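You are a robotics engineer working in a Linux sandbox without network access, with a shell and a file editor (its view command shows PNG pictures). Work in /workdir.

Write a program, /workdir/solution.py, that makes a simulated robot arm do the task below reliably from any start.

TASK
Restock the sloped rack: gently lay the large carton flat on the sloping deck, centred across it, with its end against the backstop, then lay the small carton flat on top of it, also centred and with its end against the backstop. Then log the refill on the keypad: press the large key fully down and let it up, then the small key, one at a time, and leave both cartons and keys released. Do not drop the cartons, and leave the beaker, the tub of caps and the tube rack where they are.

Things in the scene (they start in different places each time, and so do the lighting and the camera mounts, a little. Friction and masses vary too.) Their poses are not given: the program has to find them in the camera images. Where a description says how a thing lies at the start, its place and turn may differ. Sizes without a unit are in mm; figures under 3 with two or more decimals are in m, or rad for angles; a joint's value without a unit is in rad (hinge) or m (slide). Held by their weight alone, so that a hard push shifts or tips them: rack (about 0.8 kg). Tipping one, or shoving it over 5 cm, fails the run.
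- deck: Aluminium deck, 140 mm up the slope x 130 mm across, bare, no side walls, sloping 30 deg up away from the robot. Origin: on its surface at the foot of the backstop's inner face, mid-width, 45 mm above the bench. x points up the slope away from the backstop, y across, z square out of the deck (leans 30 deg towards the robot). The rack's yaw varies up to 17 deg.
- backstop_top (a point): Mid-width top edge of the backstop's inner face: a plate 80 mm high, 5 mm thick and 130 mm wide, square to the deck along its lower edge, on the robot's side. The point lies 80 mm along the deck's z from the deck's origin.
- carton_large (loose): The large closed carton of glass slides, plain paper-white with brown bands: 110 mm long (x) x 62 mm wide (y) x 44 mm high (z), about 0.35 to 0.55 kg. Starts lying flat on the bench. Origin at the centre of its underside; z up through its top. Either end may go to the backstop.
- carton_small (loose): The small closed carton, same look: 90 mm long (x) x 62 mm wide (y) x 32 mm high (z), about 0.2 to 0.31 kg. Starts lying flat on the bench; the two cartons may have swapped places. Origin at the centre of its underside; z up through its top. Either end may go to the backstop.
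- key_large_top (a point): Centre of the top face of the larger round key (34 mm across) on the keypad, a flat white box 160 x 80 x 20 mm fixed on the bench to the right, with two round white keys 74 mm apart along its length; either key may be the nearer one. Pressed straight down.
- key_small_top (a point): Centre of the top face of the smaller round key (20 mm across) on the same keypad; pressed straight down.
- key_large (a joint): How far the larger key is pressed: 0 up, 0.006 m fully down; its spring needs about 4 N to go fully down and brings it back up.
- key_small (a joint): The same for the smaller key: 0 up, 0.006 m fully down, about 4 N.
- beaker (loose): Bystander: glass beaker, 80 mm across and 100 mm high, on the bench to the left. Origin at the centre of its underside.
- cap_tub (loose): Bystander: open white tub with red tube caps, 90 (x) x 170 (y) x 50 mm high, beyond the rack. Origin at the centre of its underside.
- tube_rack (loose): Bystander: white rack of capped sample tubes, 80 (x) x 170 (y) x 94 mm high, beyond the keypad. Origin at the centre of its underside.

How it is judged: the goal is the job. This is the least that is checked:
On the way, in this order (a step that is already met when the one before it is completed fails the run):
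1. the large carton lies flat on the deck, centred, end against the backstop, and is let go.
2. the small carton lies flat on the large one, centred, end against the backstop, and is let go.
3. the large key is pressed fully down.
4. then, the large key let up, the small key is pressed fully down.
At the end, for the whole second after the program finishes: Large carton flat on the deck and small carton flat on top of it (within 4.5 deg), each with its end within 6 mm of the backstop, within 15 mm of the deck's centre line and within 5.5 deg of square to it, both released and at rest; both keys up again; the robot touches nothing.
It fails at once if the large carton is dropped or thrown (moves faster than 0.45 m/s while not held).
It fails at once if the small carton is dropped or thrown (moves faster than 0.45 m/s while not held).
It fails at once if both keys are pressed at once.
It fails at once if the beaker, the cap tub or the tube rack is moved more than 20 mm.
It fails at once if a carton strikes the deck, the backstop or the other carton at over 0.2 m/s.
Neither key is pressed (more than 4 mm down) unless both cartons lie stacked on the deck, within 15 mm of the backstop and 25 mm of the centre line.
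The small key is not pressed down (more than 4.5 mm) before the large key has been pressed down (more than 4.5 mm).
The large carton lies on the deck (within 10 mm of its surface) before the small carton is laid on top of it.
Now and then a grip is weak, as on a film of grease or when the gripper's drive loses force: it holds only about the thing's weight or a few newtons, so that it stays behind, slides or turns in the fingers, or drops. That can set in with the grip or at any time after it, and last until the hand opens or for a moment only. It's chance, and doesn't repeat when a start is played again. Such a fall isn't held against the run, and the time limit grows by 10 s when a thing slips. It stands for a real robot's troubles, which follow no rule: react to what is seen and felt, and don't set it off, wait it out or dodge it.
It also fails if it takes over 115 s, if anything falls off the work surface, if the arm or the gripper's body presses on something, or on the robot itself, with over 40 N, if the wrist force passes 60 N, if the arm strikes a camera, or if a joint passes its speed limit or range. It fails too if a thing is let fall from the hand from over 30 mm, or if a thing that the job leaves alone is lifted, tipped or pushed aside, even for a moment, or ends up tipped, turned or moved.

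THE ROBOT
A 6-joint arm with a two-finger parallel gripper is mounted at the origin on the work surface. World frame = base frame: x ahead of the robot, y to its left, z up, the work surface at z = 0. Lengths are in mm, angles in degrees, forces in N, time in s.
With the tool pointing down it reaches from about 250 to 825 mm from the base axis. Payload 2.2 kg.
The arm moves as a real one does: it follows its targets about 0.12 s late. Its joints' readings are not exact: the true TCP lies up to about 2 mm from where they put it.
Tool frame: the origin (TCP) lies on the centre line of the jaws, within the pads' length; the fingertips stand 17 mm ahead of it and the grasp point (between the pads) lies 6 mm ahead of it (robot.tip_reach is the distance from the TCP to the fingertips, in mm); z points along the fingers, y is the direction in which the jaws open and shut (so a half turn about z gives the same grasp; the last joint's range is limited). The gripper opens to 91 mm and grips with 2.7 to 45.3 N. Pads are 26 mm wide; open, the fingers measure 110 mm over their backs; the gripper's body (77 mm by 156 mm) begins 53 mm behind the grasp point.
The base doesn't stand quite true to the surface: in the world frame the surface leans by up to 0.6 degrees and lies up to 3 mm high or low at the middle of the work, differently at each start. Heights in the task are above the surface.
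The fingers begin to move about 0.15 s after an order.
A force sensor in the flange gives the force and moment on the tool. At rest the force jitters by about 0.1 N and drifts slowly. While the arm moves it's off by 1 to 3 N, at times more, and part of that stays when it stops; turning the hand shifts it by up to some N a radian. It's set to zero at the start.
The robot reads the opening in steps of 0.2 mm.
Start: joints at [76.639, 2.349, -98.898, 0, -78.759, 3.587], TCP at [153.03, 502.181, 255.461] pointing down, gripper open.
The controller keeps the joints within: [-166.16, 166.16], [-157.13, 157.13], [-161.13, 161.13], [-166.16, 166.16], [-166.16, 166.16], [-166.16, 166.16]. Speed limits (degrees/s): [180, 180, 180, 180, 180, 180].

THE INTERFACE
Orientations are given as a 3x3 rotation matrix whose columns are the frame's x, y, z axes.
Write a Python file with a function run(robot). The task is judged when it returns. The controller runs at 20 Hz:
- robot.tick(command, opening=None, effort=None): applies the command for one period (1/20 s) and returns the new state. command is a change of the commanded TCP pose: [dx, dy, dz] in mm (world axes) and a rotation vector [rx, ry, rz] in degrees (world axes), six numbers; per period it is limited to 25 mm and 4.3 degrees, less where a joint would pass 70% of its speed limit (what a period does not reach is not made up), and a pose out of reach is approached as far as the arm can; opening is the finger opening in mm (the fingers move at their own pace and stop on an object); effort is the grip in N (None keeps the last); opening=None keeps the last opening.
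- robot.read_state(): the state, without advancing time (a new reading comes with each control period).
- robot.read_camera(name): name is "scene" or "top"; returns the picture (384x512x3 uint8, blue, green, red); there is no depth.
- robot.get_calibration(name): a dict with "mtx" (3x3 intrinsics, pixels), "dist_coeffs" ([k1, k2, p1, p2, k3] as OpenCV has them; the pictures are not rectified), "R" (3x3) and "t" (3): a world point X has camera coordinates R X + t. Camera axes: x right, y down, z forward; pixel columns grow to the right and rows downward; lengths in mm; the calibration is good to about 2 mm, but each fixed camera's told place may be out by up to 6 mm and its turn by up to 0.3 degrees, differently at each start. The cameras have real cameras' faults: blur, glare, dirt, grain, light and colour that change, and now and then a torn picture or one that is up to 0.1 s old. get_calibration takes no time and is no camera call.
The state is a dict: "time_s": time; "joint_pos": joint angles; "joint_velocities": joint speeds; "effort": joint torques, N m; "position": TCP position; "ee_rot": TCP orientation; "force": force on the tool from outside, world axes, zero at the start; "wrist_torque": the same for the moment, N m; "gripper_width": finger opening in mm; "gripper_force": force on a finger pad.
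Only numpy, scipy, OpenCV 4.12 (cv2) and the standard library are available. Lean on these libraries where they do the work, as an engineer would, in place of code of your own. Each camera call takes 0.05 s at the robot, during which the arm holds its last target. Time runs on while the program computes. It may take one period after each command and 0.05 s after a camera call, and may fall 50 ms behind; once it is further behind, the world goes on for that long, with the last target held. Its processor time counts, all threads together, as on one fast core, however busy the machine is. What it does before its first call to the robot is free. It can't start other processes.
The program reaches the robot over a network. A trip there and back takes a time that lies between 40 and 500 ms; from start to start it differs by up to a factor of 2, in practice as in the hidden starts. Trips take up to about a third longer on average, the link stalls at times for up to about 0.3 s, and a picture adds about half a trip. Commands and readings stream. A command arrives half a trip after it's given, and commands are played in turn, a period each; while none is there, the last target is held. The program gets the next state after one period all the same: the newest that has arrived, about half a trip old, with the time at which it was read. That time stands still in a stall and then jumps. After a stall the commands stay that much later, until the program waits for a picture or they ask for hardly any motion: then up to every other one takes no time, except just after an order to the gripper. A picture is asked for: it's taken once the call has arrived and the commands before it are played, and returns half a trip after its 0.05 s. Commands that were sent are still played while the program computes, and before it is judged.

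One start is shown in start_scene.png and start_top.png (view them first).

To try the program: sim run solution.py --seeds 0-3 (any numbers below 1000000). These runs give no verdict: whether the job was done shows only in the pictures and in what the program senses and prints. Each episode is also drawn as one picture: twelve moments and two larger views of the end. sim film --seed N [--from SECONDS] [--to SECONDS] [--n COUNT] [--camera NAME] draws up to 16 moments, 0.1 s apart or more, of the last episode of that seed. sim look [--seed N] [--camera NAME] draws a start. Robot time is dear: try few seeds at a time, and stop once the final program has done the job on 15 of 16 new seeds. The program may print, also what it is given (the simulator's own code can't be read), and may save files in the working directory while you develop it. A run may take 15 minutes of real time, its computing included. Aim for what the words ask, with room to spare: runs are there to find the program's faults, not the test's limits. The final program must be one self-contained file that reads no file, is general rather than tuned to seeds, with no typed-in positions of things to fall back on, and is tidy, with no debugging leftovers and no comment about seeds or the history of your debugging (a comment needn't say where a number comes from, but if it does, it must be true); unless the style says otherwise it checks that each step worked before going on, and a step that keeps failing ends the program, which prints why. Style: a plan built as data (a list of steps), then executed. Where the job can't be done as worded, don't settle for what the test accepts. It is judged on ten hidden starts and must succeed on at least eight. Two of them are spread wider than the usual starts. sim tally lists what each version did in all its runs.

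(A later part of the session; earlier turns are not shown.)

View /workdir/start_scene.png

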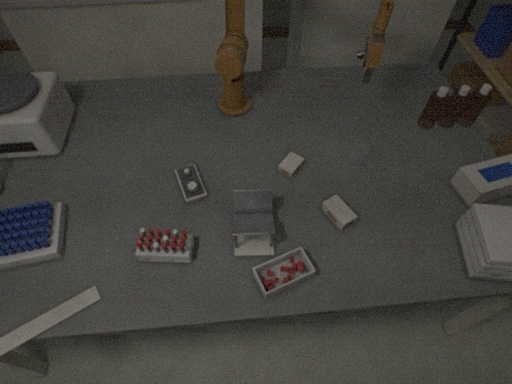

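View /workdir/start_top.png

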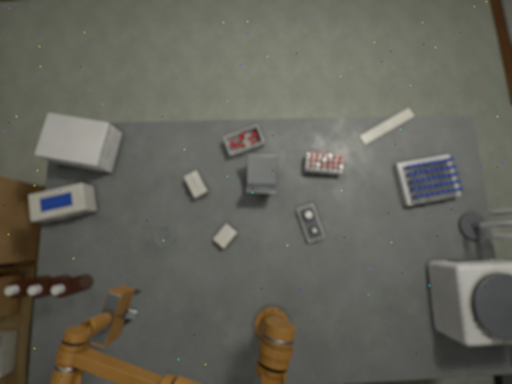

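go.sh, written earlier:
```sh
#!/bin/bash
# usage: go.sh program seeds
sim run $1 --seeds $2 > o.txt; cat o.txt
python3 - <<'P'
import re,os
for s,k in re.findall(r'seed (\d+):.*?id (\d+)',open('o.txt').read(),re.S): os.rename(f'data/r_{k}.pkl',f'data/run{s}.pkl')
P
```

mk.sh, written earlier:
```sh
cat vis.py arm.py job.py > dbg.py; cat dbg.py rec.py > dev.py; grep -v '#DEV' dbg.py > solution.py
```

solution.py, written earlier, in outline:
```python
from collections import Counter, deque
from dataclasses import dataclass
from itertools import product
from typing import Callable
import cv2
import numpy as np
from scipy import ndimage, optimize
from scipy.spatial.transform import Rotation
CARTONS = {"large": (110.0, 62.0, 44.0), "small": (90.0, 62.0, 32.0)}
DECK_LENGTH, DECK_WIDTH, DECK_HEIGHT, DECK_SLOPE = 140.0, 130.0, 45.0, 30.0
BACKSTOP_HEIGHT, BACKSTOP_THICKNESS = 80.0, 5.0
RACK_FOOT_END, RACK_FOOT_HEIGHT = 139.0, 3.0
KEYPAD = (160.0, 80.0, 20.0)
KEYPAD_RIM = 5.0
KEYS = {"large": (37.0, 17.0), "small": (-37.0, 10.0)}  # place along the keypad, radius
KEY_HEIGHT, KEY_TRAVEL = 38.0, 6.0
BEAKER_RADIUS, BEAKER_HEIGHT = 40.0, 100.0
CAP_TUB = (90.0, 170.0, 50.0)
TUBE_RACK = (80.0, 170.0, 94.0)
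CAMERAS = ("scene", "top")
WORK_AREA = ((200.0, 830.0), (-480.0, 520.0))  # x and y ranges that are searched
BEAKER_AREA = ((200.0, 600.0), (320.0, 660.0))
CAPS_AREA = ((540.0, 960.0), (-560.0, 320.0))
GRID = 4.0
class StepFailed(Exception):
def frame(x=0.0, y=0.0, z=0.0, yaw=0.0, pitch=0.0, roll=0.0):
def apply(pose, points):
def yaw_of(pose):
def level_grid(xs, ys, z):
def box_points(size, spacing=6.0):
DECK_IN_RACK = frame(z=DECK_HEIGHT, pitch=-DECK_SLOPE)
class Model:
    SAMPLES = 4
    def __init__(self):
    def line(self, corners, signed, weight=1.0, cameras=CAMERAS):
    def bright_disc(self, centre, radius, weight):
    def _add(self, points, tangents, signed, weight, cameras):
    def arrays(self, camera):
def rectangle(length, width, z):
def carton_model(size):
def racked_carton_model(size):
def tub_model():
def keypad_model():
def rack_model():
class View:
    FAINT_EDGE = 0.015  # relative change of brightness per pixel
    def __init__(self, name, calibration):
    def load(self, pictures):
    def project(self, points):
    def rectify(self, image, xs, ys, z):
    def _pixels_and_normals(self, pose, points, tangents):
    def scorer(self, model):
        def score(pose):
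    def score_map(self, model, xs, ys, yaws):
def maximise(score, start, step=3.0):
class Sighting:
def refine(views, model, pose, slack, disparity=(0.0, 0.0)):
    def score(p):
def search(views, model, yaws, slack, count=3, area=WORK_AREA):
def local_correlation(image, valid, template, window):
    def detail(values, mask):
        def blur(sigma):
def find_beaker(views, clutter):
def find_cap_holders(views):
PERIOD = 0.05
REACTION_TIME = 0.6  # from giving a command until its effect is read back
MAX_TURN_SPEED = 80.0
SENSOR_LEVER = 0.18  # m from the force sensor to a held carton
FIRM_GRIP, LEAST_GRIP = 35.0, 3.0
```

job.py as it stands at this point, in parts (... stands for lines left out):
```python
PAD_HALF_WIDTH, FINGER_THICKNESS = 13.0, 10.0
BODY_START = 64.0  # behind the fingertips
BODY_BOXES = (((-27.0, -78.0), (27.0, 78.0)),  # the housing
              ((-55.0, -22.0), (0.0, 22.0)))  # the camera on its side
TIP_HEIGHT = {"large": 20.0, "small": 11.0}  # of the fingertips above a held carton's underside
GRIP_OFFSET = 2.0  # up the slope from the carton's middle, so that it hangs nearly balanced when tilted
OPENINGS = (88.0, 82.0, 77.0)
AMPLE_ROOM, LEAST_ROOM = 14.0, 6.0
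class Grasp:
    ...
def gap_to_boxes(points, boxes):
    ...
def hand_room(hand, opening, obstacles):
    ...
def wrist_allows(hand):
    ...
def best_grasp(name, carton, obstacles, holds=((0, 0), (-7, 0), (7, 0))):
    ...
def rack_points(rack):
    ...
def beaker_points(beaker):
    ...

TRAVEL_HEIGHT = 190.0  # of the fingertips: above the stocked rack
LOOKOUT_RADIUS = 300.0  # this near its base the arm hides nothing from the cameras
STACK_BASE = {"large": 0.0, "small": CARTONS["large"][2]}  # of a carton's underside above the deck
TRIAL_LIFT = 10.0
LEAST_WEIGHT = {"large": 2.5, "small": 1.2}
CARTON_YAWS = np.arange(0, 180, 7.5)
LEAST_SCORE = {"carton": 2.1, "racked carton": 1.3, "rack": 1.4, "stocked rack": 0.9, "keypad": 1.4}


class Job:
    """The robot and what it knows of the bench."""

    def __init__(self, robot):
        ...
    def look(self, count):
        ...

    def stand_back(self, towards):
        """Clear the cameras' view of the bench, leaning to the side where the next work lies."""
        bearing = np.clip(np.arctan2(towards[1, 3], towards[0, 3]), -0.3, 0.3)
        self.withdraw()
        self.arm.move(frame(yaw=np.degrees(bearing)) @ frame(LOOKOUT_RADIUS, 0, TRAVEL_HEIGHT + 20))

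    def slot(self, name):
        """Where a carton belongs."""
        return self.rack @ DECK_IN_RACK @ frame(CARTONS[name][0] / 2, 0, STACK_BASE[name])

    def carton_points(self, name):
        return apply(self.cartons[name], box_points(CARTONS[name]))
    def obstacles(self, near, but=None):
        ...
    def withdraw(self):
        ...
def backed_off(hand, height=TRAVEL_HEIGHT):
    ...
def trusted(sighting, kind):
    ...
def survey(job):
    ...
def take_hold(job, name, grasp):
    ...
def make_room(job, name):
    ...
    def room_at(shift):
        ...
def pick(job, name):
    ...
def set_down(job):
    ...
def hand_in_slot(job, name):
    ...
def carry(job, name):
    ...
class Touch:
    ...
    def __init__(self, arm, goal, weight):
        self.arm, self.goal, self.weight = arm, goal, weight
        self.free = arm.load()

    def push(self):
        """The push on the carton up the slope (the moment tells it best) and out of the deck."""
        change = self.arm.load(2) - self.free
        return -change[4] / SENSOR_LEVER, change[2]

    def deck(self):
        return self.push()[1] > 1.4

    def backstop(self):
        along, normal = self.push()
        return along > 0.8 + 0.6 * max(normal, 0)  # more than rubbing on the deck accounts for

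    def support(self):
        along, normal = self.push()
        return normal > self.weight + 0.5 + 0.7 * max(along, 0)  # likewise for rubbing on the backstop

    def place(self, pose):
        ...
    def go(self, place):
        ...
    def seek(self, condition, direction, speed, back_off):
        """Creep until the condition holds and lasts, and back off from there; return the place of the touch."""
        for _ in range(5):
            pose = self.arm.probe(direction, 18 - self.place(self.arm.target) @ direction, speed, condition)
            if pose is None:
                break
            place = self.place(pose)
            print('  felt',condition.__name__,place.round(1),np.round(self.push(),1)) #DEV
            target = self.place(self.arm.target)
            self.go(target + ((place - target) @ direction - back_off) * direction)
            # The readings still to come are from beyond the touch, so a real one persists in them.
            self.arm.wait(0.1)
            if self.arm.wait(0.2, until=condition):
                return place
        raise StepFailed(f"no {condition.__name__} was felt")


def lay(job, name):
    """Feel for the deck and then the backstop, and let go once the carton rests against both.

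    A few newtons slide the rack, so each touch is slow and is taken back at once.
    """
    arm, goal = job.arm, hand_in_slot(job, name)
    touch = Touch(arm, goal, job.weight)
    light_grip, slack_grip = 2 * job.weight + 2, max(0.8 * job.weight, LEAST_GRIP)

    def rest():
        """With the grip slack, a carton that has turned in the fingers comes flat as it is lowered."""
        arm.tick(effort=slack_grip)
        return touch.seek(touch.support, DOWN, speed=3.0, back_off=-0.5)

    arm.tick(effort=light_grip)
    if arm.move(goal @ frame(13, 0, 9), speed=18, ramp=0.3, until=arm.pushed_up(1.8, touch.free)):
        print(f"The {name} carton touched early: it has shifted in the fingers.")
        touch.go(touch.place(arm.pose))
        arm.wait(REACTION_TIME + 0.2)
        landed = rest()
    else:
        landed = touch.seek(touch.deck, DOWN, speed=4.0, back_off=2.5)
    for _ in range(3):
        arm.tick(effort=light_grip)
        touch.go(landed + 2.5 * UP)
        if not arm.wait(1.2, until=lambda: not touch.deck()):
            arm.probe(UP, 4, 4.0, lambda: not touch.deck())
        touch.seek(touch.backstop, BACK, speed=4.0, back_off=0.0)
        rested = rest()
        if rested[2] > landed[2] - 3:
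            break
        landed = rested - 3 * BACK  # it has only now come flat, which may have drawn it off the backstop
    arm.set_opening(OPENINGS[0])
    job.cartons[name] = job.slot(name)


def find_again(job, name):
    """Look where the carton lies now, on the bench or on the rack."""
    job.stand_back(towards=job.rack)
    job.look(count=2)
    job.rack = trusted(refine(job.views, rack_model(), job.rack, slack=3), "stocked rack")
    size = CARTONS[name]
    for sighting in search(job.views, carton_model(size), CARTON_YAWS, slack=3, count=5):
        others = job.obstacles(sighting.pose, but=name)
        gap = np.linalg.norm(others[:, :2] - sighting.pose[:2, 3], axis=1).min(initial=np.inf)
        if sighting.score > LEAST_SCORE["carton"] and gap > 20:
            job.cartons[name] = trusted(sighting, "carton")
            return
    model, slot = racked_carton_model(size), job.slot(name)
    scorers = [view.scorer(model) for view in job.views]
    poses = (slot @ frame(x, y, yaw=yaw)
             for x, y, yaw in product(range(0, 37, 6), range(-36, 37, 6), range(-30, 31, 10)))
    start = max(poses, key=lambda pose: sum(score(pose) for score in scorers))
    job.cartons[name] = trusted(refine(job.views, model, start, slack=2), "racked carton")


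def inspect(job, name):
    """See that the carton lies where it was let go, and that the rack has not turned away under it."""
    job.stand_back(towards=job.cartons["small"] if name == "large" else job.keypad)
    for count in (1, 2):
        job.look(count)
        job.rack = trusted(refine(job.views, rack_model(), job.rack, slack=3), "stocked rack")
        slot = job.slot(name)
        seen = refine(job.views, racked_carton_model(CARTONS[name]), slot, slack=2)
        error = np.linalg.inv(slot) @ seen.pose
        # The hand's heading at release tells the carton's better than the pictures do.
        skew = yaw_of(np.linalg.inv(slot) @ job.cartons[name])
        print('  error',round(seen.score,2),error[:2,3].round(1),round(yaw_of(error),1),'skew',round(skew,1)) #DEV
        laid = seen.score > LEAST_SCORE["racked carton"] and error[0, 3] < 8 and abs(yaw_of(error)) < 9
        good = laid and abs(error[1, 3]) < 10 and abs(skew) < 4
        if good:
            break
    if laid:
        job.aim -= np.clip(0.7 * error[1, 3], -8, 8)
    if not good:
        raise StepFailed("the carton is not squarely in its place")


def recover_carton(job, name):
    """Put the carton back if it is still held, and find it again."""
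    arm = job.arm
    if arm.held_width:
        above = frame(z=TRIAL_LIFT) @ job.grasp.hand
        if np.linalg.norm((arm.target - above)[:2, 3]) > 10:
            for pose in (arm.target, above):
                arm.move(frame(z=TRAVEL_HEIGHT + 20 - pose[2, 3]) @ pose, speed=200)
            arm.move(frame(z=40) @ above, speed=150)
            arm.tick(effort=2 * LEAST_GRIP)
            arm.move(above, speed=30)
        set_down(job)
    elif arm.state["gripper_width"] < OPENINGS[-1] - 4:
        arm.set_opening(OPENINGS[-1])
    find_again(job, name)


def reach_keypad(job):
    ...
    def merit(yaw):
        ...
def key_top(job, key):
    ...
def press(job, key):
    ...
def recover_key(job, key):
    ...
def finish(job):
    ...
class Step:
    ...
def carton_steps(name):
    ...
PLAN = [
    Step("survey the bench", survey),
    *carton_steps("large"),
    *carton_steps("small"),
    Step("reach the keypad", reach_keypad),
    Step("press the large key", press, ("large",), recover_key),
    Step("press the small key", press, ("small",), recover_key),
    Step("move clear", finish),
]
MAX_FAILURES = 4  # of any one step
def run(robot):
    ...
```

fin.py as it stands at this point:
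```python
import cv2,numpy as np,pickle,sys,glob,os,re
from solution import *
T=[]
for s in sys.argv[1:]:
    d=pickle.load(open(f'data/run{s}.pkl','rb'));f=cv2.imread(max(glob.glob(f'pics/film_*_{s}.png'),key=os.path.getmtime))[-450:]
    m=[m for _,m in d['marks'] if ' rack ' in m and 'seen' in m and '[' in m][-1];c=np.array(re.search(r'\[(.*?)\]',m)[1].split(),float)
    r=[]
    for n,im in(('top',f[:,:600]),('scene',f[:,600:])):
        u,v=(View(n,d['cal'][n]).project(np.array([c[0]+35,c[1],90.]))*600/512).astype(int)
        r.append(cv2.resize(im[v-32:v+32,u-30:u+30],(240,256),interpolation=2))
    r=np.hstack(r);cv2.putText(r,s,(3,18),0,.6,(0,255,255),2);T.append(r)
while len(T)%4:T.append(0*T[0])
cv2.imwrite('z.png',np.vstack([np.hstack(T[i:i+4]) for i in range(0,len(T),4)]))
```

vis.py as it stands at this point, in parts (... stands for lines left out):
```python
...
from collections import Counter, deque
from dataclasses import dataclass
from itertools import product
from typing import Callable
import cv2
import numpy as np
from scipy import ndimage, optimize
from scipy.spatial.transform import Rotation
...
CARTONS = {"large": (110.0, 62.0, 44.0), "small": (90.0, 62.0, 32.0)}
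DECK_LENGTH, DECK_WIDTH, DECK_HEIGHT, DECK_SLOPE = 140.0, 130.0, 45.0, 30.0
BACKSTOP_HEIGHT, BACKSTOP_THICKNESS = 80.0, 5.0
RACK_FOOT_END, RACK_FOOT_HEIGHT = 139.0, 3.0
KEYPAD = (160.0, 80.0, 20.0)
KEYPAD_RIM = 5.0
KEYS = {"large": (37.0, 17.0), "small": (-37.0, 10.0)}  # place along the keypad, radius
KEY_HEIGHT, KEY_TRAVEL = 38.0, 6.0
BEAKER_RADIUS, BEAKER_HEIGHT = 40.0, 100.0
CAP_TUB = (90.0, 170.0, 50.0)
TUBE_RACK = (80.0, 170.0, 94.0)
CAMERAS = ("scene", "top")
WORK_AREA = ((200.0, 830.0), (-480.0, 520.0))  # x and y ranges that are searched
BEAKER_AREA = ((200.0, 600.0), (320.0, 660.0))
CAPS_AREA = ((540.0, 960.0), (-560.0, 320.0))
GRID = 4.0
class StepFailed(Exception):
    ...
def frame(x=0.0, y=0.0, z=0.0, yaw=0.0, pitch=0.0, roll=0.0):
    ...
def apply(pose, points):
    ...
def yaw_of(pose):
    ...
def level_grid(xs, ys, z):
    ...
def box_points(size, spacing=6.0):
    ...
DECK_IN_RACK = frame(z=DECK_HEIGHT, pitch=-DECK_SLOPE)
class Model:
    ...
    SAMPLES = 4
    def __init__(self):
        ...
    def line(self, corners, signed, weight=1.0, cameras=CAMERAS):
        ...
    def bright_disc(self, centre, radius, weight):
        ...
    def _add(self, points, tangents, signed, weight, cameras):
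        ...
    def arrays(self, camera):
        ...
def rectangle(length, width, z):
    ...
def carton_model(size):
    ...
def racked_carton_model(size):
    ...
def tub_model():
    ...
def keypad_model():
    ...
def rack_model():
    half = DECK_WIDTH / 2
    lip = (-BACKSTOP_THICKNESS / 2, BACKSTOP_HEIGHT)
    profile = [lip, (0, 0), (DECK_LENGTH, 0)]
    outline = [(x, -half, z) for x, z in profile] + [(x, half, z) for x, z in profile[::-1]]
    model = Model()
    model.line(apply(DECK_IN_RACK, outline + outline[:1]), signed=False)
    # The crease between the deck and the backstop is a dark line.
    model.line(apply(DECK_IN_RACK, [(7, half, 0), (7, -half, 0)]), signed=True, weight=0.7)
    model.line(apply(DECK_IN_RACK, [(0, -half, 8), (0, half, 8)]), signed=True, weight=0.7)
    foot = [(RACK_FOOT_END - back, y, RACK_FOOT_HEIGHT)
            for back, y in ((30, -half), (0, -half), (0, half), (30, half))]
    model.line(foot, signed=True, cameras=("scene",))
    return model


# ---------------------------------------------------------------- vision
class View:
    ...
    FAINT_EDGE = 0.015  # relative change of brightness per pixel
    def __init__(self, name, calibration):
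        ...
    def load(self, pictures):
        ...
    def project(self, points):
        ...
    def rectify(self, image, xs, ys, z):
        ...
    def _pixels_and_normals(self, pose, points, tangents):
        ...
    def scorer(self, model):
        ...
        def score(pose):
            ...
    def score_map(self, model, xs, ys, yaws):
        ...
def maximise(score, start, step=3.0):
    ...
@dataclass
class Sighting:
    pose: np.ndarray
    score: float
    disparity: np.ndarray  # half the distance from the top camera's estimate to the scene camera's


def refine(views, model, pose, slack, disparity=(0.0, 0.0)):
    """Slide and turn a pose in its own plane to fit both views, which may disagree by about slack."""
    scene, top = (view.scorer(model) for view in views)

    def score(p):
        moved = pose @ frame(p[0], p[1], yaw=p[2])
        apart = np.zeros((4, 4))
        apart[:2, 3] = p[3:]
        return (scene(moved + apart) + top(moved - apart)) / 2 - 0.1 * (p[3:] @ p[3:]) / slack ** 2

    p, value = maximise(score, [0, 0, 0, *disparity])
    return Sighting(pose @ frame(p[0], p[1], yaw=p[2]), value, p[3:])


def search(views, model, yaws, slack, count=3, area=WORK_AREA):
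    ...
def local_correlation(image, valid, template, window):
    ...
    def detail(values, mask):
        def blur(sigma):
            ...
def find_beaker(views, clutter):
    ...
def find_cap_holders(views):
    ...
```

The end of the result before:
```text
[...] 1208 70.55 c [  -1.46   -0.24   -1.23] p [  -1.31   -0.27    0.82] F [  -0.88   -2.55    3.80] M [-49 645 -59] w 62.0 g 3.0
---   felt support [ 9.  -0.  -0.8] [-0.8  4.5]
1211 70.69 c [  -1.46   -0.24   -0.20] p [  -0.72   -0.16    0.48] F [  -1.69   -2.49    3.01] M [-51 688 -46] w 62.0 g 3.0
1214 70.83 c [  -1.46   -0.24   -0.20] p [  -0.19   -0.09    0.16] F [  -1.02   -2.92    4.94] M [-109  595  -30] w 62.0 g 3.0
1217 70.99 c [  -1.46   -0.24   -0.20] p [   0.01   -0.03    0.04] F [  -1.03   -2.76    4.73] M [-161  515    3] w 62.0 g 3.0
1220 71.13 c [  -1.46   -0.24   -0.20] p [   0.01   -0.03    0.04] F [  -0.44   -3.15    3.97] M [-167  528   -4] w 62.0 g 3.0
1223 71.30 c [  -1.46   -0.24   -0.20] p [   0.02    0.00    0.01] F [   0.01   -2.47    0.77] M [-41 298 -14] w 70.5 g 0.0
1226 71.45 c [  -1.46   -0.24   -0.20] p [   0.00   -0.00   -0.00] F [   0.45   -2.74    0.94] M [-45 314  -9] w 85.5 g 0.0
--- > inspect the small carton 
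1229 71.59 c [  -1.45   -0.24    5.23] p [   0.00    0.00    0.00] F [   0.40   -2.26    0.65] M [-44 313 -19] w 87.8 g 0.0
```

```bash
cd /workdir; python3 - <<'E'
s=open('job.py').read()
s=s.replace('''        along, normal = self.push()
        return normal > self.weight + 0.5 + 0.7 * max(along, 0)  # likewise for rubbing on the backstop
''','''        """The deck bears the carton: firmly or, where the fingers just slide on down it, its weight at least."""
        along, normal = self.push()
        firm = self.weight + 0.5 + 0.7 * max(along, 0)  # more than rubbing on the backstop accounts for
        depth = (self.landed - self.place(self.arm.pose))[2]
        return normal > np.interp(depth, (1.5, 3, 10), (firm, 0.87 * self.weight + 0.5, 0.55 * self.weight))
''')
s=s.replace("        self.free = arm.load()\n","        self.free = arm.load()\n        self.landed = None  # the place where the carton last met the deck\n")
s=s.replace('''        raise StepFailed(f"no {condition.__name__} was felt")''','''        if self.push()[1] > 0.6 * self.weight:  # it lies on the deck and the fingers slide on it
            return self.place(self.arm.pose)
        raise StepFailed(f"no {condition.__name__} was felt")''')
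i=s.index("        touch.go(touch.place(arm.pose))");j=s.index("    arm.set_opening(OPENINGS[0])\n    job.cartons")
s=s[:i]+'''        touch.landed = touch.place(arm.pose)
        touch.go(touch.landed)
        arm.wait(REACTION_TIME + 0.2)
        touch.landed = rest()
    else:
        touch.landed = touch.seek(touch.deck, DOWN, speed=4.0, back_off=2.5)
    for _ in range(3):
        arm.tick(effort=light_grip)
        touch.go(touch.landed + 2.5 * UP)
        lifted = arm.wait(1.2, until=touch.clear) or arm.probe(UP, 3, 4.0, touch.clear) is not None
        touch.seek(touch.backstop, BACK, speed=4.0, back_off=0.0)
        if not lifted and touch.deck():
            break
        rested = rest()
        if rested[2] > touch.landed[2] - 4:
            break
        touch.landed = rested - 3 * BACK  # it has only now come flat, which may have drawn it off the backstop
'''+s[j:]
s=s.replace("    def backstop(self):","    def clear(self):\n        return self.push()[1] < 1.0\n\n    def backstop(self):")
s=s.replace("""> 10:
            for pose in (arm.target, above):""","""> 10:
            arm.tick(effort=FIRM_GRIP)
            for pose in (arm.target, above):""")
s=s.replace("abs(error[1, 3]) < 10","abs(error[1, 3]) < 11")
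open('job.py','w').write(s)
E
sh mk.sh; cat > t9.py <<'E'
import pickle,sys,re
from solution import *
from multiprocessing import Pool
def m2(w):
    m=rack_model();h=65
    m.line([(0,-h,3),(109,-h,3)],True,w);m.line([(109,h,3),(0,h,3)],True,w);return m
def f(s):
    d=pickle.load(open(f'data/run{s}.pkl','rb'));ks=sorted({k for k,n,_ in d['ims'] if n=='top'})
    V=[View(n,d['cal'][n]) for n in CAMERAS];M=[rack_model(),m2(.7)];o=['','']
    for k in ks:
        for v in V:v.load([i for kk,m,i in d['ims'] if kk==k and m==v.name])
        if k==ks[0]:
            dd=np.mean([search(V,carton_model(z),CARTON_YAWS,8)[0].disparity for z in CARTONS.values()],0);V[0].shift[:2]=dd;V[1].shift[:2]=-dd
            S=[search(V,m,np.arange(-28,29,4),3) for m in M];R=[x[0].pose for x in S];o=['%2d %.2f/%.2f'%(s,x[0].score,x[1].score) for x in S]
        for i,m in enumerate(M):
            r=refine(V,m,R[i],3);R[i]=r.pose;o[i]+=' | %.1f %.1f %.1f d%.1f'%(*r.pose[:2,3],yaw_of(r.pose),r.disparity[1])
    return '\n'.join(o)
print('\n'.join(Pool(4).map(f,[0,1,2,3,5,9,10,11,13,14,15,16,17,18,20])))
E
export OMP_NUM_THREADS=1 OPENBLAS_NUM_THREADS=1; python3 t9.py
```

```text
 0 2.07/1.54 | 499.2 38.2 -16.5 d-0.9 | 499.5 38.0 -16.2 d-0.8 | 504.3 37.7 -16.3 d-0.6 | 503.9 37.7 -16.4 d-0.7
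 0 2.09/1.50 | 499.3 38.7 -16.4 d-0.9 | 499.6 38.3 -16.1 d-0.9 | 504.3 38.1 -16.2 d-0.7 | 504.1 38.2 -16.1 d-0.8
 1 1.94/1.53 | 592.0 -85.6 15.5 d-2.1 | 592.9 -90.9 16.4 d0.8 | 592.9 -90.7 16.9 d0.7 | 595.3 -90.8 16.9 d0.8 | 597.5 -91.3 17.6 d0.7
 1 1.92/1.37 | 593.1 -88.2 16.5 d-0.7 | 592.2 -88.4 17.3 d-1.6 | 592.0 -88.0 17.6 d-1.6 | 594.5 -87.5 17.3 d-1.9 | 598.0 -90.5 17.8 d0.1
 2 2.21/1.55 | 586.5 -79.5 -14.0 d-0.8 | 591.1 -79.1 -14.3 d-0.6 | 591.2 -79.1 -14.0 d-0.7 | 592.6 -78.9 -14.3 d-0.8
 2 2.18/1.56 | 586.6 -79.6 -13.9 d-0.5 | 591.1 -79.2 -14.4 d-0.2 | 591.1 -79.2 -14.1 d-0.3 | 592.7 -78.8 -14.2 d-0.7
 3 1.91/1.22 | 549.9 -66.3 3.3 d1.0 | 550.0 -66.1 3.0 d1.0 | 550.1 -66.1 3.1 d0.9 | 553.9 -65.6 2.7 d0.9
 3 1.67/1.15 | 550.1 -66.4 3.6 d0.2 | 550.2 -65.9 3.5 d-0.1 | 552.9 -65.8 3.5 d-0.2 | 556.3 -65.3 3.4 d-0.1
 5 2.00/1.28 | 476.0 -127.3 -7.2 d-2.5 | 478.9 -126.9 -7.5 d-2.3 | 480.0 -126.8 -7.4 d-2.3
 5 1.98/1.38 | 476.0 -127.4 -7.3 d-2.3 | 475.8 -126.7 -7.0 d-2.2 | 475.9 -125.7 -8.1 d-2.1
 9 1.91/1.37 | 570.5 -52.7 9.8 d-1.5 | 571.8 -52.3 9.6 d-1.5 | 571.9 -52.1 9.6 d-1.9
 9 1.87/1.32 | 570.6 -53.0 9.7 d-1.4 | 571.8 -52.0 9.6 d-1.8 | 571.9 -52.0 9.5 d-2.2
10 2.26/1.43 | 585.0 -155.2 -12.2 d-0.9 | 585.9 -155.0 -12.3 d-0.2 | 587.1 -154.9 -12.7 d-0.7
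10 2.24/1.39 | 585.1 -155.8 -12.4 d-0.6 | 585.8 -155.7 -12.4 d0.0 | 587.2 -154.9 -12.8 d-0.9
11 1.81/1.19 | 452.3 -151.7 -17.2 d0.3 | 451.6 -151.6 -17.1 d0.4 | 453.7 -148.2 -18.1 d-1.0 | 452.4 -150.5 -18.5 d0.4 | 453.2 -147.4 -19.7 d-0.2 | 452.3 -148.9 -19.9 d0.1
11 1.77/1.12 | 452.3 -151.8 -17.3 d0.2 | 451.3 -151.5 -17.3 d0.3 | 453.7 -148.6 -18.4 d-0.9 | 452.3 -150.9 -18.6 d0.3 | 452.8 -148.5 -19.9 d0.1 | 452.2 -149.2 -20.0 d0.2
13 1.90/1.36 | 652.3 84.8 -7.6 d0.2 | 654.0 85.2 -7.1 d0.2 | 654.6 85.0 -6.9 d0.1
13 1.86/1.33 | 652.3 84.5 -7.6 d-0.0 | 654.1 85.2 -7.2 d-0.2 | 654.6 84.8 -6.9 d-0.1
14 1.85/1.26 | 591.7 0.7 13.8 d0.4 | 593.0 -0.2 14.6 d-0.2 | 596.1 -0.9 15.4 d-0.2
14 1.89/1.17 | 590.8 0.5 13.0 d0.3 | 593.0 -0.5 14.2 d-0.0 | 596.1 -1.0 15.3 d-0.0
15 2.05/1.57 | 563.0 -36.3 -14.5 d-0.7 | 565.6 -35.4 -16.1 d-0.7 | 567.1 -35.6 -14.1 d-0.2
15 2.07/1.40 | 563.1 -36.5 -14.5 d-0.6 | 565.6 -35.5 -16.0 d-0.7 | 567.2 -36.1 -14.8 d-0.5
16 1.84/1.31 | 578.2 -44.3 -5.8 d0.6 | 579.9 -43.4 -6.8 d0.8 | 578.4 -42.9 -7.5 d0.6
16 1.77/1.24 | 578.4 -44.3 -5.8 d0.8 | 580.0 -43.4 -6.7 d1.0 | 578.6 -42.7 -7.1 d0.8
17 1.91/1.30 | 496.1 -154.9 -3.5 d-1.5 | 497.2 -158.6 -3.9 d0.4 | 495.4 -158.0 -4.4 d0.3
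17 1.89/1.24 | 496.0 -155.7 -3.9 d-0.7 | 494.1 -155.7 -2.6 d-2.0 | 495.4 -157.5 -4.2 d-0.1
18 1.92/1.29 | 475.9 -46.5 -15.7 d-0.2 | 476.9 -47.3 -16.7 d0.4 | 481.6 -44.8 -15.6 d0.0
18 1.82/1.20 | 478.9 -46.8 -15.4 d-0.5 | 484.2 -47.3 -14.6 d-0.7 | 481.5 -44.7 -15.9 d-0.2
20 2.12/1.46 | 485.0 -105.6 -0.1 d0.0 | 489.3 -104.1 -0.2 d0.6 | 491.1 -103.7 -1.0 d0.3
20 2.00/1.44 | 485.3 -104.4 0.3 d1.0 | 489.3 -104.4 -0.4 d1.1 | 491.1 -103.9 -1.1 d0.8
```

```bash
cd /workdir; python3 - <<'E'
s=open('vis.py').read()
s=s.replace('''    model.line(foot, signed=True, cameras=("scene",))
    return model
''','''    model.line(foot, signed=True, cameras=("scene",))
    model.line([(0, -half, RACK_FOOT_HEIGHT), foot[0]], signed=True, weight=0.7)
    model.line([foot[-1], (0, half, RACK_FOOT_HEIGHT)], signed=True, weight=0.7)
    return model
''')
s=s.replace('''def refine(views, model, pose, slack, disparity=(0.0, 0.0)):
    """Slide and turn a pose in its own plane to fit both views, which may disagree by about slack."""''','''def refine(views, model, pose, slack, disparity=(0.0, 0.0), stray=np.inf):
    """Slide and turn a pose in its own plane to fit both views.

    The views may disagree by about slack, and the pose is expected to change by less than stray.
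    """''')
s=s.replace("""        return (scene(moved + apart) + top(moved - apart)) / 2 - 0.1 * (p[3:] @ p[3:]) / slack ** 2""","""        surprise = p[:3] @ p[:3] / stray ** 2 + p[3:] @ p[3:] / slack ** 2
        return (scene(moved + apart) + top(moved - apart)) / 2 - 0.1 * surprise""")
open('vis.py','w').write(s)
s=open('job.py').read()
s=s.replace('''job.rack = trusted(refine(job.views, rack_model(), job.rack, slack=3), "stocked rack")''','job.follow_rack()')
s=s.replace("    def slot(self",'''    def follow_rack(self):
        """Touching the rack may have shifted it a little."""
        self.rack = trusted(refine(self.views, rack_model(), self.rack, slack=3, stray=7), "stocked rack")

    def slot(self''')
s=s.replace('"rack": 1.4','"rack": 1.3')
open('job.py','w').write(s)
E
sh mk.sh; ./go.sh dev.py 21-28 | grep -v '> \|drawn\|printed\| id \| key -\?[0-9]\|seen carton\|seen keypad'; python3 fin.py 21 22 23 24 25 26 27 28
```

View /workdir/z.png

```text
seed 21: ran (74.5 s, 1.93 s of it while the program computed)
  peaks (forces smoothed over 0.04 s; joint_speed as a share of its limit): {'wrist_N': 14.33, 'joint_speed': 0.39}
    3.6 [1]   seen rack 1.81 [560.3 -66.3] -14.0 [ 0.4 -0.1]
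    3.6 [1]   grasp 2.0 88.0 117.0 12
    12.1 [131]   weight 0.92 10
    12.1 [131] The large carton is not held firmly: gripping it afresh.
    16.0 [209]   weight 4.64 35
    24.4 [378]   felt deck [13.3  0.   2.7] [-0.1  1.8]
    28.0 [450]   felt backstop [3.8 0.  6. ] [ 1.1 -0.5]
    30.2 [494]   felt support [5.1 0.  1.8] [0.8 5.8]
    35.0 [554]   seen stocked rack 1.45 [562.7 -67.3] -13.0 [0.6 0.2]
    35.0 [554]   error 2.93 [3.4 4.1] -0.2 skew -0.8
    35.0 [554]   grasp 2.0 88.0 27.9 50
    41.4 [680]   weight 2.6 35
    49.2 [837]   felt deck [10.8 -0.   1.9] [-0.7  2. ]
    51.6 [884]   felt backstop [ 5.5 -0.   4.5] [ 1.  -0.1]
    52.7 [907]   felt support [3.5 0.  2.3] [-0.6  4.6]
    57.5 [964]   seen stocked rack 1.62 [563.9 -66.9] -13.1 [-0.2 -0.4]
    57.5 [964]   error 2.77 [ 6.5 -0.8] 0.3 skew 0.1
    64.5 [1105]   key z 44.7 39.2
    70.6 [1227]   key z 45.3 39.9
    72.9 [1273] The rack is restocked and the refill is logged.
seed 22: ran (73.28 s, 2.08 s of it while the program computed)
  peaks (forces smoothed over 0.04 s; joint_speed as a share of its limit): {'wrist_N': 14.01, 'joint_speed': 0.4}
    3.5 [1]   seen rack 2.14 [549.8  23.5] 5.0 [-0.8  0.3]
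    3.5 [1]   grasp 2.0 88.0 46.5 62
    12.1 [132]   weight 5.55 35
    21.3 [316]   felt deck [13.6  0.  -0.4] [-0.   1.5]
    24.9 [386]   felt backstop [4.7 0.  2.9] [ 1.  -0.1]
    27.2 [433]   felt support [ 6.5  0.  -1.7] [0.6 7.2]
    32.1 [493]   seen stocked rack 1.86 [553.   23.4] 5.0 [-0.6  0.4]
    32.1 [493]   error 2.9 [7.8 0.8] 0.2 skew 0.0
    32.1 [493]   grasp 2.0 88.0 34.4 43
    38.4 [618]   weight 2.53 35
    46.7 [785]   felt deck [12.9 -0.   0.7] [-0.7  2.8]
    49.5 [840]   felt backstop [6.5 0.  3.3] [ 0.8 -0.5]
    52.0 [891]   felt support [ 6.8  0.  -2.2] [1.5 3. ]
    56.7 [947]   seen stocked rack 1.75 [555.9  23.9] 4.8 [-0.7  0.3]
    56.7 [947]   error 2.54 [ 4.9 -1. ] -0.5 skew 0.2
    63.7 [1088]   key z 40.9 35.2
    69.2 [1198]   key z 40.2 35.6
    71.7 [1247] The rack is restocked and the refill is logged.
seed 23: ran (72.59 s, 2.02 s of it while the program computed)
  peaks (forces smoothed over 0.04 s; joint_speed as a share of its limit): {'wrist_N': 14.25, 'joint_speed': 0.45}
    4.3 [1]   seen rack 2.17 [487.  -46.2] -13.7 [0.8 0.8]
    4.3 [1]   grasp 2.0 88.0 60.4 -9
    13.3 [141]   weight 5.0 35
    22.0 [315]   felt deck [13.3  0.   1.8] [-0.1  1.6]
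    24.6 [368]   felt backstop [8.  0.  5.2] [ 1.  -0.2]
    26.7 [409]   felt support [9.2 0.  1.5] [0.5 6.2]
    31.9 [467]   seen stocked rack 1.98 [486.3 -45.8] -13.0 [0.1 0.4]
    31.9 [467]   error 2.34 [ 0.2 -0.5] -0.7 skew -0.6
    31.9 [467]   grasp 2.0 88.0 85.1 62
    38.2 [595]   weight 2.62 35
    47.7 [784]   felt deck [12.8  0.  -0.3] [-0.6  3. ]
    49.9 [828]   felt backstop [8.1 0.  2.4] [ 1.3 -0.1]
    51.2 [855]   felt support [ 5.5  0.  -0. ] [0.4 6. ]
    56.2 [910]   seen stocked rack 2.04 [487.5 -45.5] -13.3 [-0.1  0.4]
    56.2 [910]   error 2.02 [0.3 0.2] -1.6 skew 0.2
    62.6 [1039]   key z 45.7 39.9
    68.4 [1155]   key z 45.1 39.9
    70.9 [1205] The rack is restocked and the refill is logged.
seed 24: ran (77.38 s, 1.99 s of it while the program computed)
  peaks (forces smoothed over 0.04 s; joint_speed as a share of its limit): {'wrist_N': 14.02, 'joint_speed': 0.6}
    3.1 [1]   seen rack 2.31 [ 546.9 -114.3] 0.5 [ 0.7 -0.8]
    3.1 [1]   grasp 2.0 88.0 119.7 -7
    11.4 [129]   weight 4.67 35
    21.7 [333]   felt deck [13.7  0.  -3.2] [-0.   2.2]
    26.3 [425]   felt backstop [0.5 0.  0. ] [1.  0.1]
    29.1 [481]   felt support [ 1.3  0.  -6.5] [2.1 4.5]
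    33.7 [543]   seen stocked rack 1.87 [ 548.5 -114.5] 1.1 [ 0.6 -1.5]
    33.7 [543]   error 2.88 [0.2 5. ] 0.1 skew -0.5
    33.7 [543]   grasp 2.0 88.0 65.1 -54
    40.0 [668]   weight 3.04 34
    50.0 [869]   felt deck [13.   0.  -2.1] [-0.2  2.9]
    54.4 [956]   felt backstop [0.3 0.  0.4] [ 0.9 -0.4]
    56.2 [992]   felt support [ 0.1 -0.  -3.1] [-0.9  4. ]
    60.6 [1047]   seen stocked rack 2.04 [ 550.6 -113.7] 1.1 [ 0.5 -1.4]
    60.6 [1047]   error 2.81 [2.  1.1] 1.8 skew 0.1
    67.8 [1191]   key z 38.1 32.6
    73.5 [1306]   key z 38.3 32.5
    75.8 [1352] The rack is restocked and the refill is logged.
seed 25: ran (127.82 s, 2.91 s of it while the program computed)
  peaks (forces smoothed over 0.04 s; joint_speed as a share of its limit): {'wrist_N': 13.1, 'joint_speed': 0.43}
    2.9 [1]   seen rack 1.63 [536.5   8.7] -5.3 [0.3 0.1]
    2.9 [1]   grasp 2.0 88.0 inf 45
    11.6 [135]   weight 3.83 35
    20.4 [311]   felt deck [13.6  0.  -1.2] [-0.1  2.2]
    23.8 [380]   felt backstop [3.9 0.  2.1] [0.9 0.1]
    25.7 [417]   felt support [ 4.4  0.  -1.5] [0.4 4.6]
    27.5 [454]   felt support [ 4.2  0.  -4.2] [2.3 4. ]
    31.9 [512]   seen stocked rack 1.47 [536.4   7.9] -5.5 [0.7 0.1]
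    31.9 [512]   error 2.8 [11.7 -0.6] -0.6 skew 0.2
    34.0 [513]   seen stocked rack 1.49 [536.5   8.2] -5.1 [ 0.7 -0.1]
    34.0 [513]   error 2.8 [12.2 -1.4] -0.9 skew -0.1
    34.0 [513] Could not inspect the large carton: the carton is not squarely in its place.
    36.9 [526]   seen stocked rack 1.5 [536.5   8.1] -5.1 [ 0.7 -0.3]
    36.9 [526]   seen racked carton 2.81 [594.1   1.6] -5.9 [-0.8 -0. ]
    36.9 [526]   grasp 2.0 88.0 14.3 -6
    43.0 [639]   weight 3.9 35
    50.0 [779]   felt deck [13.1 -0.   0.6] [-0.2  2.4]
    51.2 [803]   felt backstop [12.4 -0.   3.3] [ 1.3 -0.4]
    53.0 [839]   felt support [12.9  0.  -0. ] [0.2 4.8]
    57.4 [896]   seen stocked rack 1.46 [537.2   9.1] -4.5 [0.7 0.5]
    57.4 [896]   error 2.83 [12.6 -2.7] -0.9 skew -0.6
    59.5 [897]   seen stocked rack 1.45 [537.4   8.8] -4.4 [ 0.5 -0. ]
    59.5 [897]   error 2.83 [12.4 -2.4] -1.1 skew -0.6
    59.5 [897] Could not inspect the large carton: the carton is not squarely in its place.
    62.4 [910]   seen stocked rack 1.53 [537.2   9.2] -4.6 [0.5 0.4]
    62.4 [910]   seen racked carton 2.82 [595.7   1.6] -5.4 [-0.7 -0.1]
    62.4 [910]   grasp 2.0 88.0 15.3 -5
    68.5 [1023]   weight 2.3 19
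    68.5 [1023] The large carton is not held firmly: gripping it afresh.
    72.4 [1100]   weight 3.72 35
    79.1 [1235]   felt deck [12.9 -0.   1.3] [-0.1  2.1]
    80.3 [1258]   felt backstop [12.2 -0.   4. ] [ 1.  -0.3]
    82.0 [1293]   felt support [12.6  0.   0.6] [0.2 4.8]
    86.5 [1350]   seen stocked rack 1.39 [539.9  10. ] -4.6 [1.1 0.1]
    86.5 [1350]   error 2.58 [ 5.4 -2.6] -0.4 skew -0.1
    86.5 [1350]   grasp 2.0 88.0 67.6 83
    92.6 [1473]   weight 2.39 35
    102.8 [1676]   felt deck [13.1 -0.  -5.3] [-0.8  3.5]
    105.7 [1735]   felt backstop [ 5.5 -0.  -2.7] [ 1.1 -0.5]
    107.3 [1767]   felt support [ 4.8  0.  -5.9] [-1.   3.2]
    111.5 [1822]   seen stocked rack 1.32 [547.2   9.6] -5.0 [-0.6  0.6]
    111.5 [1822]   error 2.62 [-1.4 -0.2] 0.0 skew 0.3
    118.1 [1954]   key z 43.6 37.8
    124.0 [2072]   key z 43.0 37.1
    126.3 [2117] The rack is restocked and the refill is logged.
seed 26: ran (79.78 s, 2.05 s of it while the program computed)
  peaks (forces smoothed over 0.04 s; joint_speed as a share of its limit): {'wrist_N': 11.28, 'joint_speed': 0.42}
    4.8 [1]   seen rack 2.3 [632.1 -51.6] 7.0 [2.4 0.2]
    4.8 [1]   grasp 2.0 88.0 inf 1
    13.7 [139]   weight 4.75 35
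    20.2 [269]   felt deck [13.9  0.  10. ] [0.8 1.8]
    23.4 [332]   felt deck [13.5 -0.   4.5] [-0.2  1.6]
    26.7 [398]   felt backstop [6.3 0.  7.7] [0.9 0.1]
    29.0 [444]   felt support [7.6 0.  3.5] [-0.2  5.8]
    34.7 [509]   seen stocked rack 2.16 [636.2 -51. ] 6.8 [1.2 0.5]
    34.7 [509]   error 2.6 [-2.3  3.6] 0.4 skew 0.2
    34.7 [509]   grasp 2.0 88.0 inf 35
    41.6 [646]   weight 3.07 35
    50.5 [824]   felt deck [13.1 -0.   1.6] [-0.4  1.7]
    55.0 [914]   felt backstop [ 0.7 -0.   4.4] [ 0.9 -0.3]
    56.8 [949]   felt support [-0.1 -0.   1.6] [0.5 6.2]
    62.2 [1010]   seen stocked rack 2.4 [638.7 -52.5] 6.6 [0.9 0.4]
    62.2 [1010]   error 2.67 [-0.4  1. ] 1.3 skew 0.2
    69.6 [1157]   key z 40.5 34.6
    75.5 [1276]   key z 40.3 34.7
    78.1 [1327] The rack is restocked and the refill is logged.
seed 27: ran (74.04 s, 1.97 s of it while the program computed)
  peaks (forces smoothed over 0.04 s; joint_speed as a share of its limit): {'wrist_N': 13.16, 'joint_speed': 0.46}
    3.6 [1]   seen rack 1.76 [558.6  -5.6] -4.6 [0.7 0.5]
    3.6 [1]   grasp 2.0 88.0 103.4 104
    12.3 [135]   weight 5.46 35
    21.5 [319]   felt deck [13.7  0.   0.1] [0.  2.5]
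    26.5 [419]   felt backstop [-0.9  0.   3.4] [ 1.2 -0.3]
    28.9 [466]   felt support [ 0.7  0.  -1.3] [1.  6.7]
    33.8 [526]   seen stocked rack 1.64 [561.   -5.5] -4.7 [0.9 0.6]
    33.8 [526]   error 2.48 [1.9 0.3] -1.7 skew 0.1
    33.8 [526]   grasp 2.0 88.0 62.1 90
    40.2 [655]   weight 2.34 35
    48.0 [810]   felt deck [11.3  0.   4. ] [-0.5  2.8]
    51.3 [877]   felt backstop [2.8 0.  6.7] [ 1.2 -0.3]
    52.7 [905]   felt support [1.7 0.  4.2] [-1.1  3.1]
    57.4 [961]   seen stocked rack 1.58 [563.2  -5.1] -4.8 [0.9 0.4]
    57.4 [961]   error 1.93 [-1.1 -1.1] 0.3 skew 0.0
    64.2 [1098]   key z 40.7 35.9
    69.9 [1212]   key z 42.1 36.4
    72.4 [1262] The rack is restocked and the refill is logged.
seed 28: ran (80.31 s, 2.01 s of it while the program computed)
  peaks (forces smoothed over 0.04 s; joint_speed as a share of its limit): {'wrist_N': 12.01, 'joint_speed': 0.57}
    3.1 [1]   seen rack 2.38 [586.5 121.7] -16.0 [ 0.7 -0.2]
    3.1 [1]   grasp 2.0 88.0 50.3 85
    11.4 [127]   weight 4.08 35
    20.2 [304]   felt deck [13.5  0.   0.2] [-0.4  2.7]
    22.2 [343]   felt backstop [ 9.3 -0.   3.6] [ 1.  -0.1]
    25.4 [407]   felt support [ 9.8  0.  -4.3] [1.9 3.8]
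    26.3 [426]   felt backstop [12.5 -0.  -2.1] [1.2 0.6]
    27.6 [452]   felt backstop [14.1  0.   0.1] [1.6 1.2]
    30.8 [515]   felt support [14.5  0.  -8.6] [1.9 4. ]
    31.8 [536]   felt backstop [17.7  0.  -5.9] [1.2 0.7]
    33.2 [564]   felt backstop [19.   0.  -4.1] [2.7 1.4]
    34.3 [586]   felt support [19.2  0.  -6.5] [0.5 6.4]
    39.1 [647]   seen stocked rack 2.14 [588.2 121.9] -16.2 [0.8 0.2]
    39.1 [647]   error 2.42 [4.4 3.8] -0.5 skew 0.1
    39.1 [647]   grasp 2.0 88.0 58.2 -45
    45.2 [770]   weight 2.74 35
    53.5 [935]   felt deck [12.8 -0.  -0.6] [-0.8  2.5]
    58.0 [1025]   felt backstop [-1.5  0.   1.8] [ 1.  -0.4]
    59.3 [1052]   felt support [-3.3  0.  -0.5] [2.  6.8]
    64.0 [1112]   seen stocked rack 2.13 [588.4 122.2] -16.1 [0.5 0.2]
    64.0 [1112]   error 2.06 [2.6 2.3] -2.6 skew -0.1
    70.5 [1243]   key z 44.0 38.3
    76.5 [1363]   key z 43.6 38.0
    78.8 [1408] The rack is restocked and the refill is logged.
8 run
```

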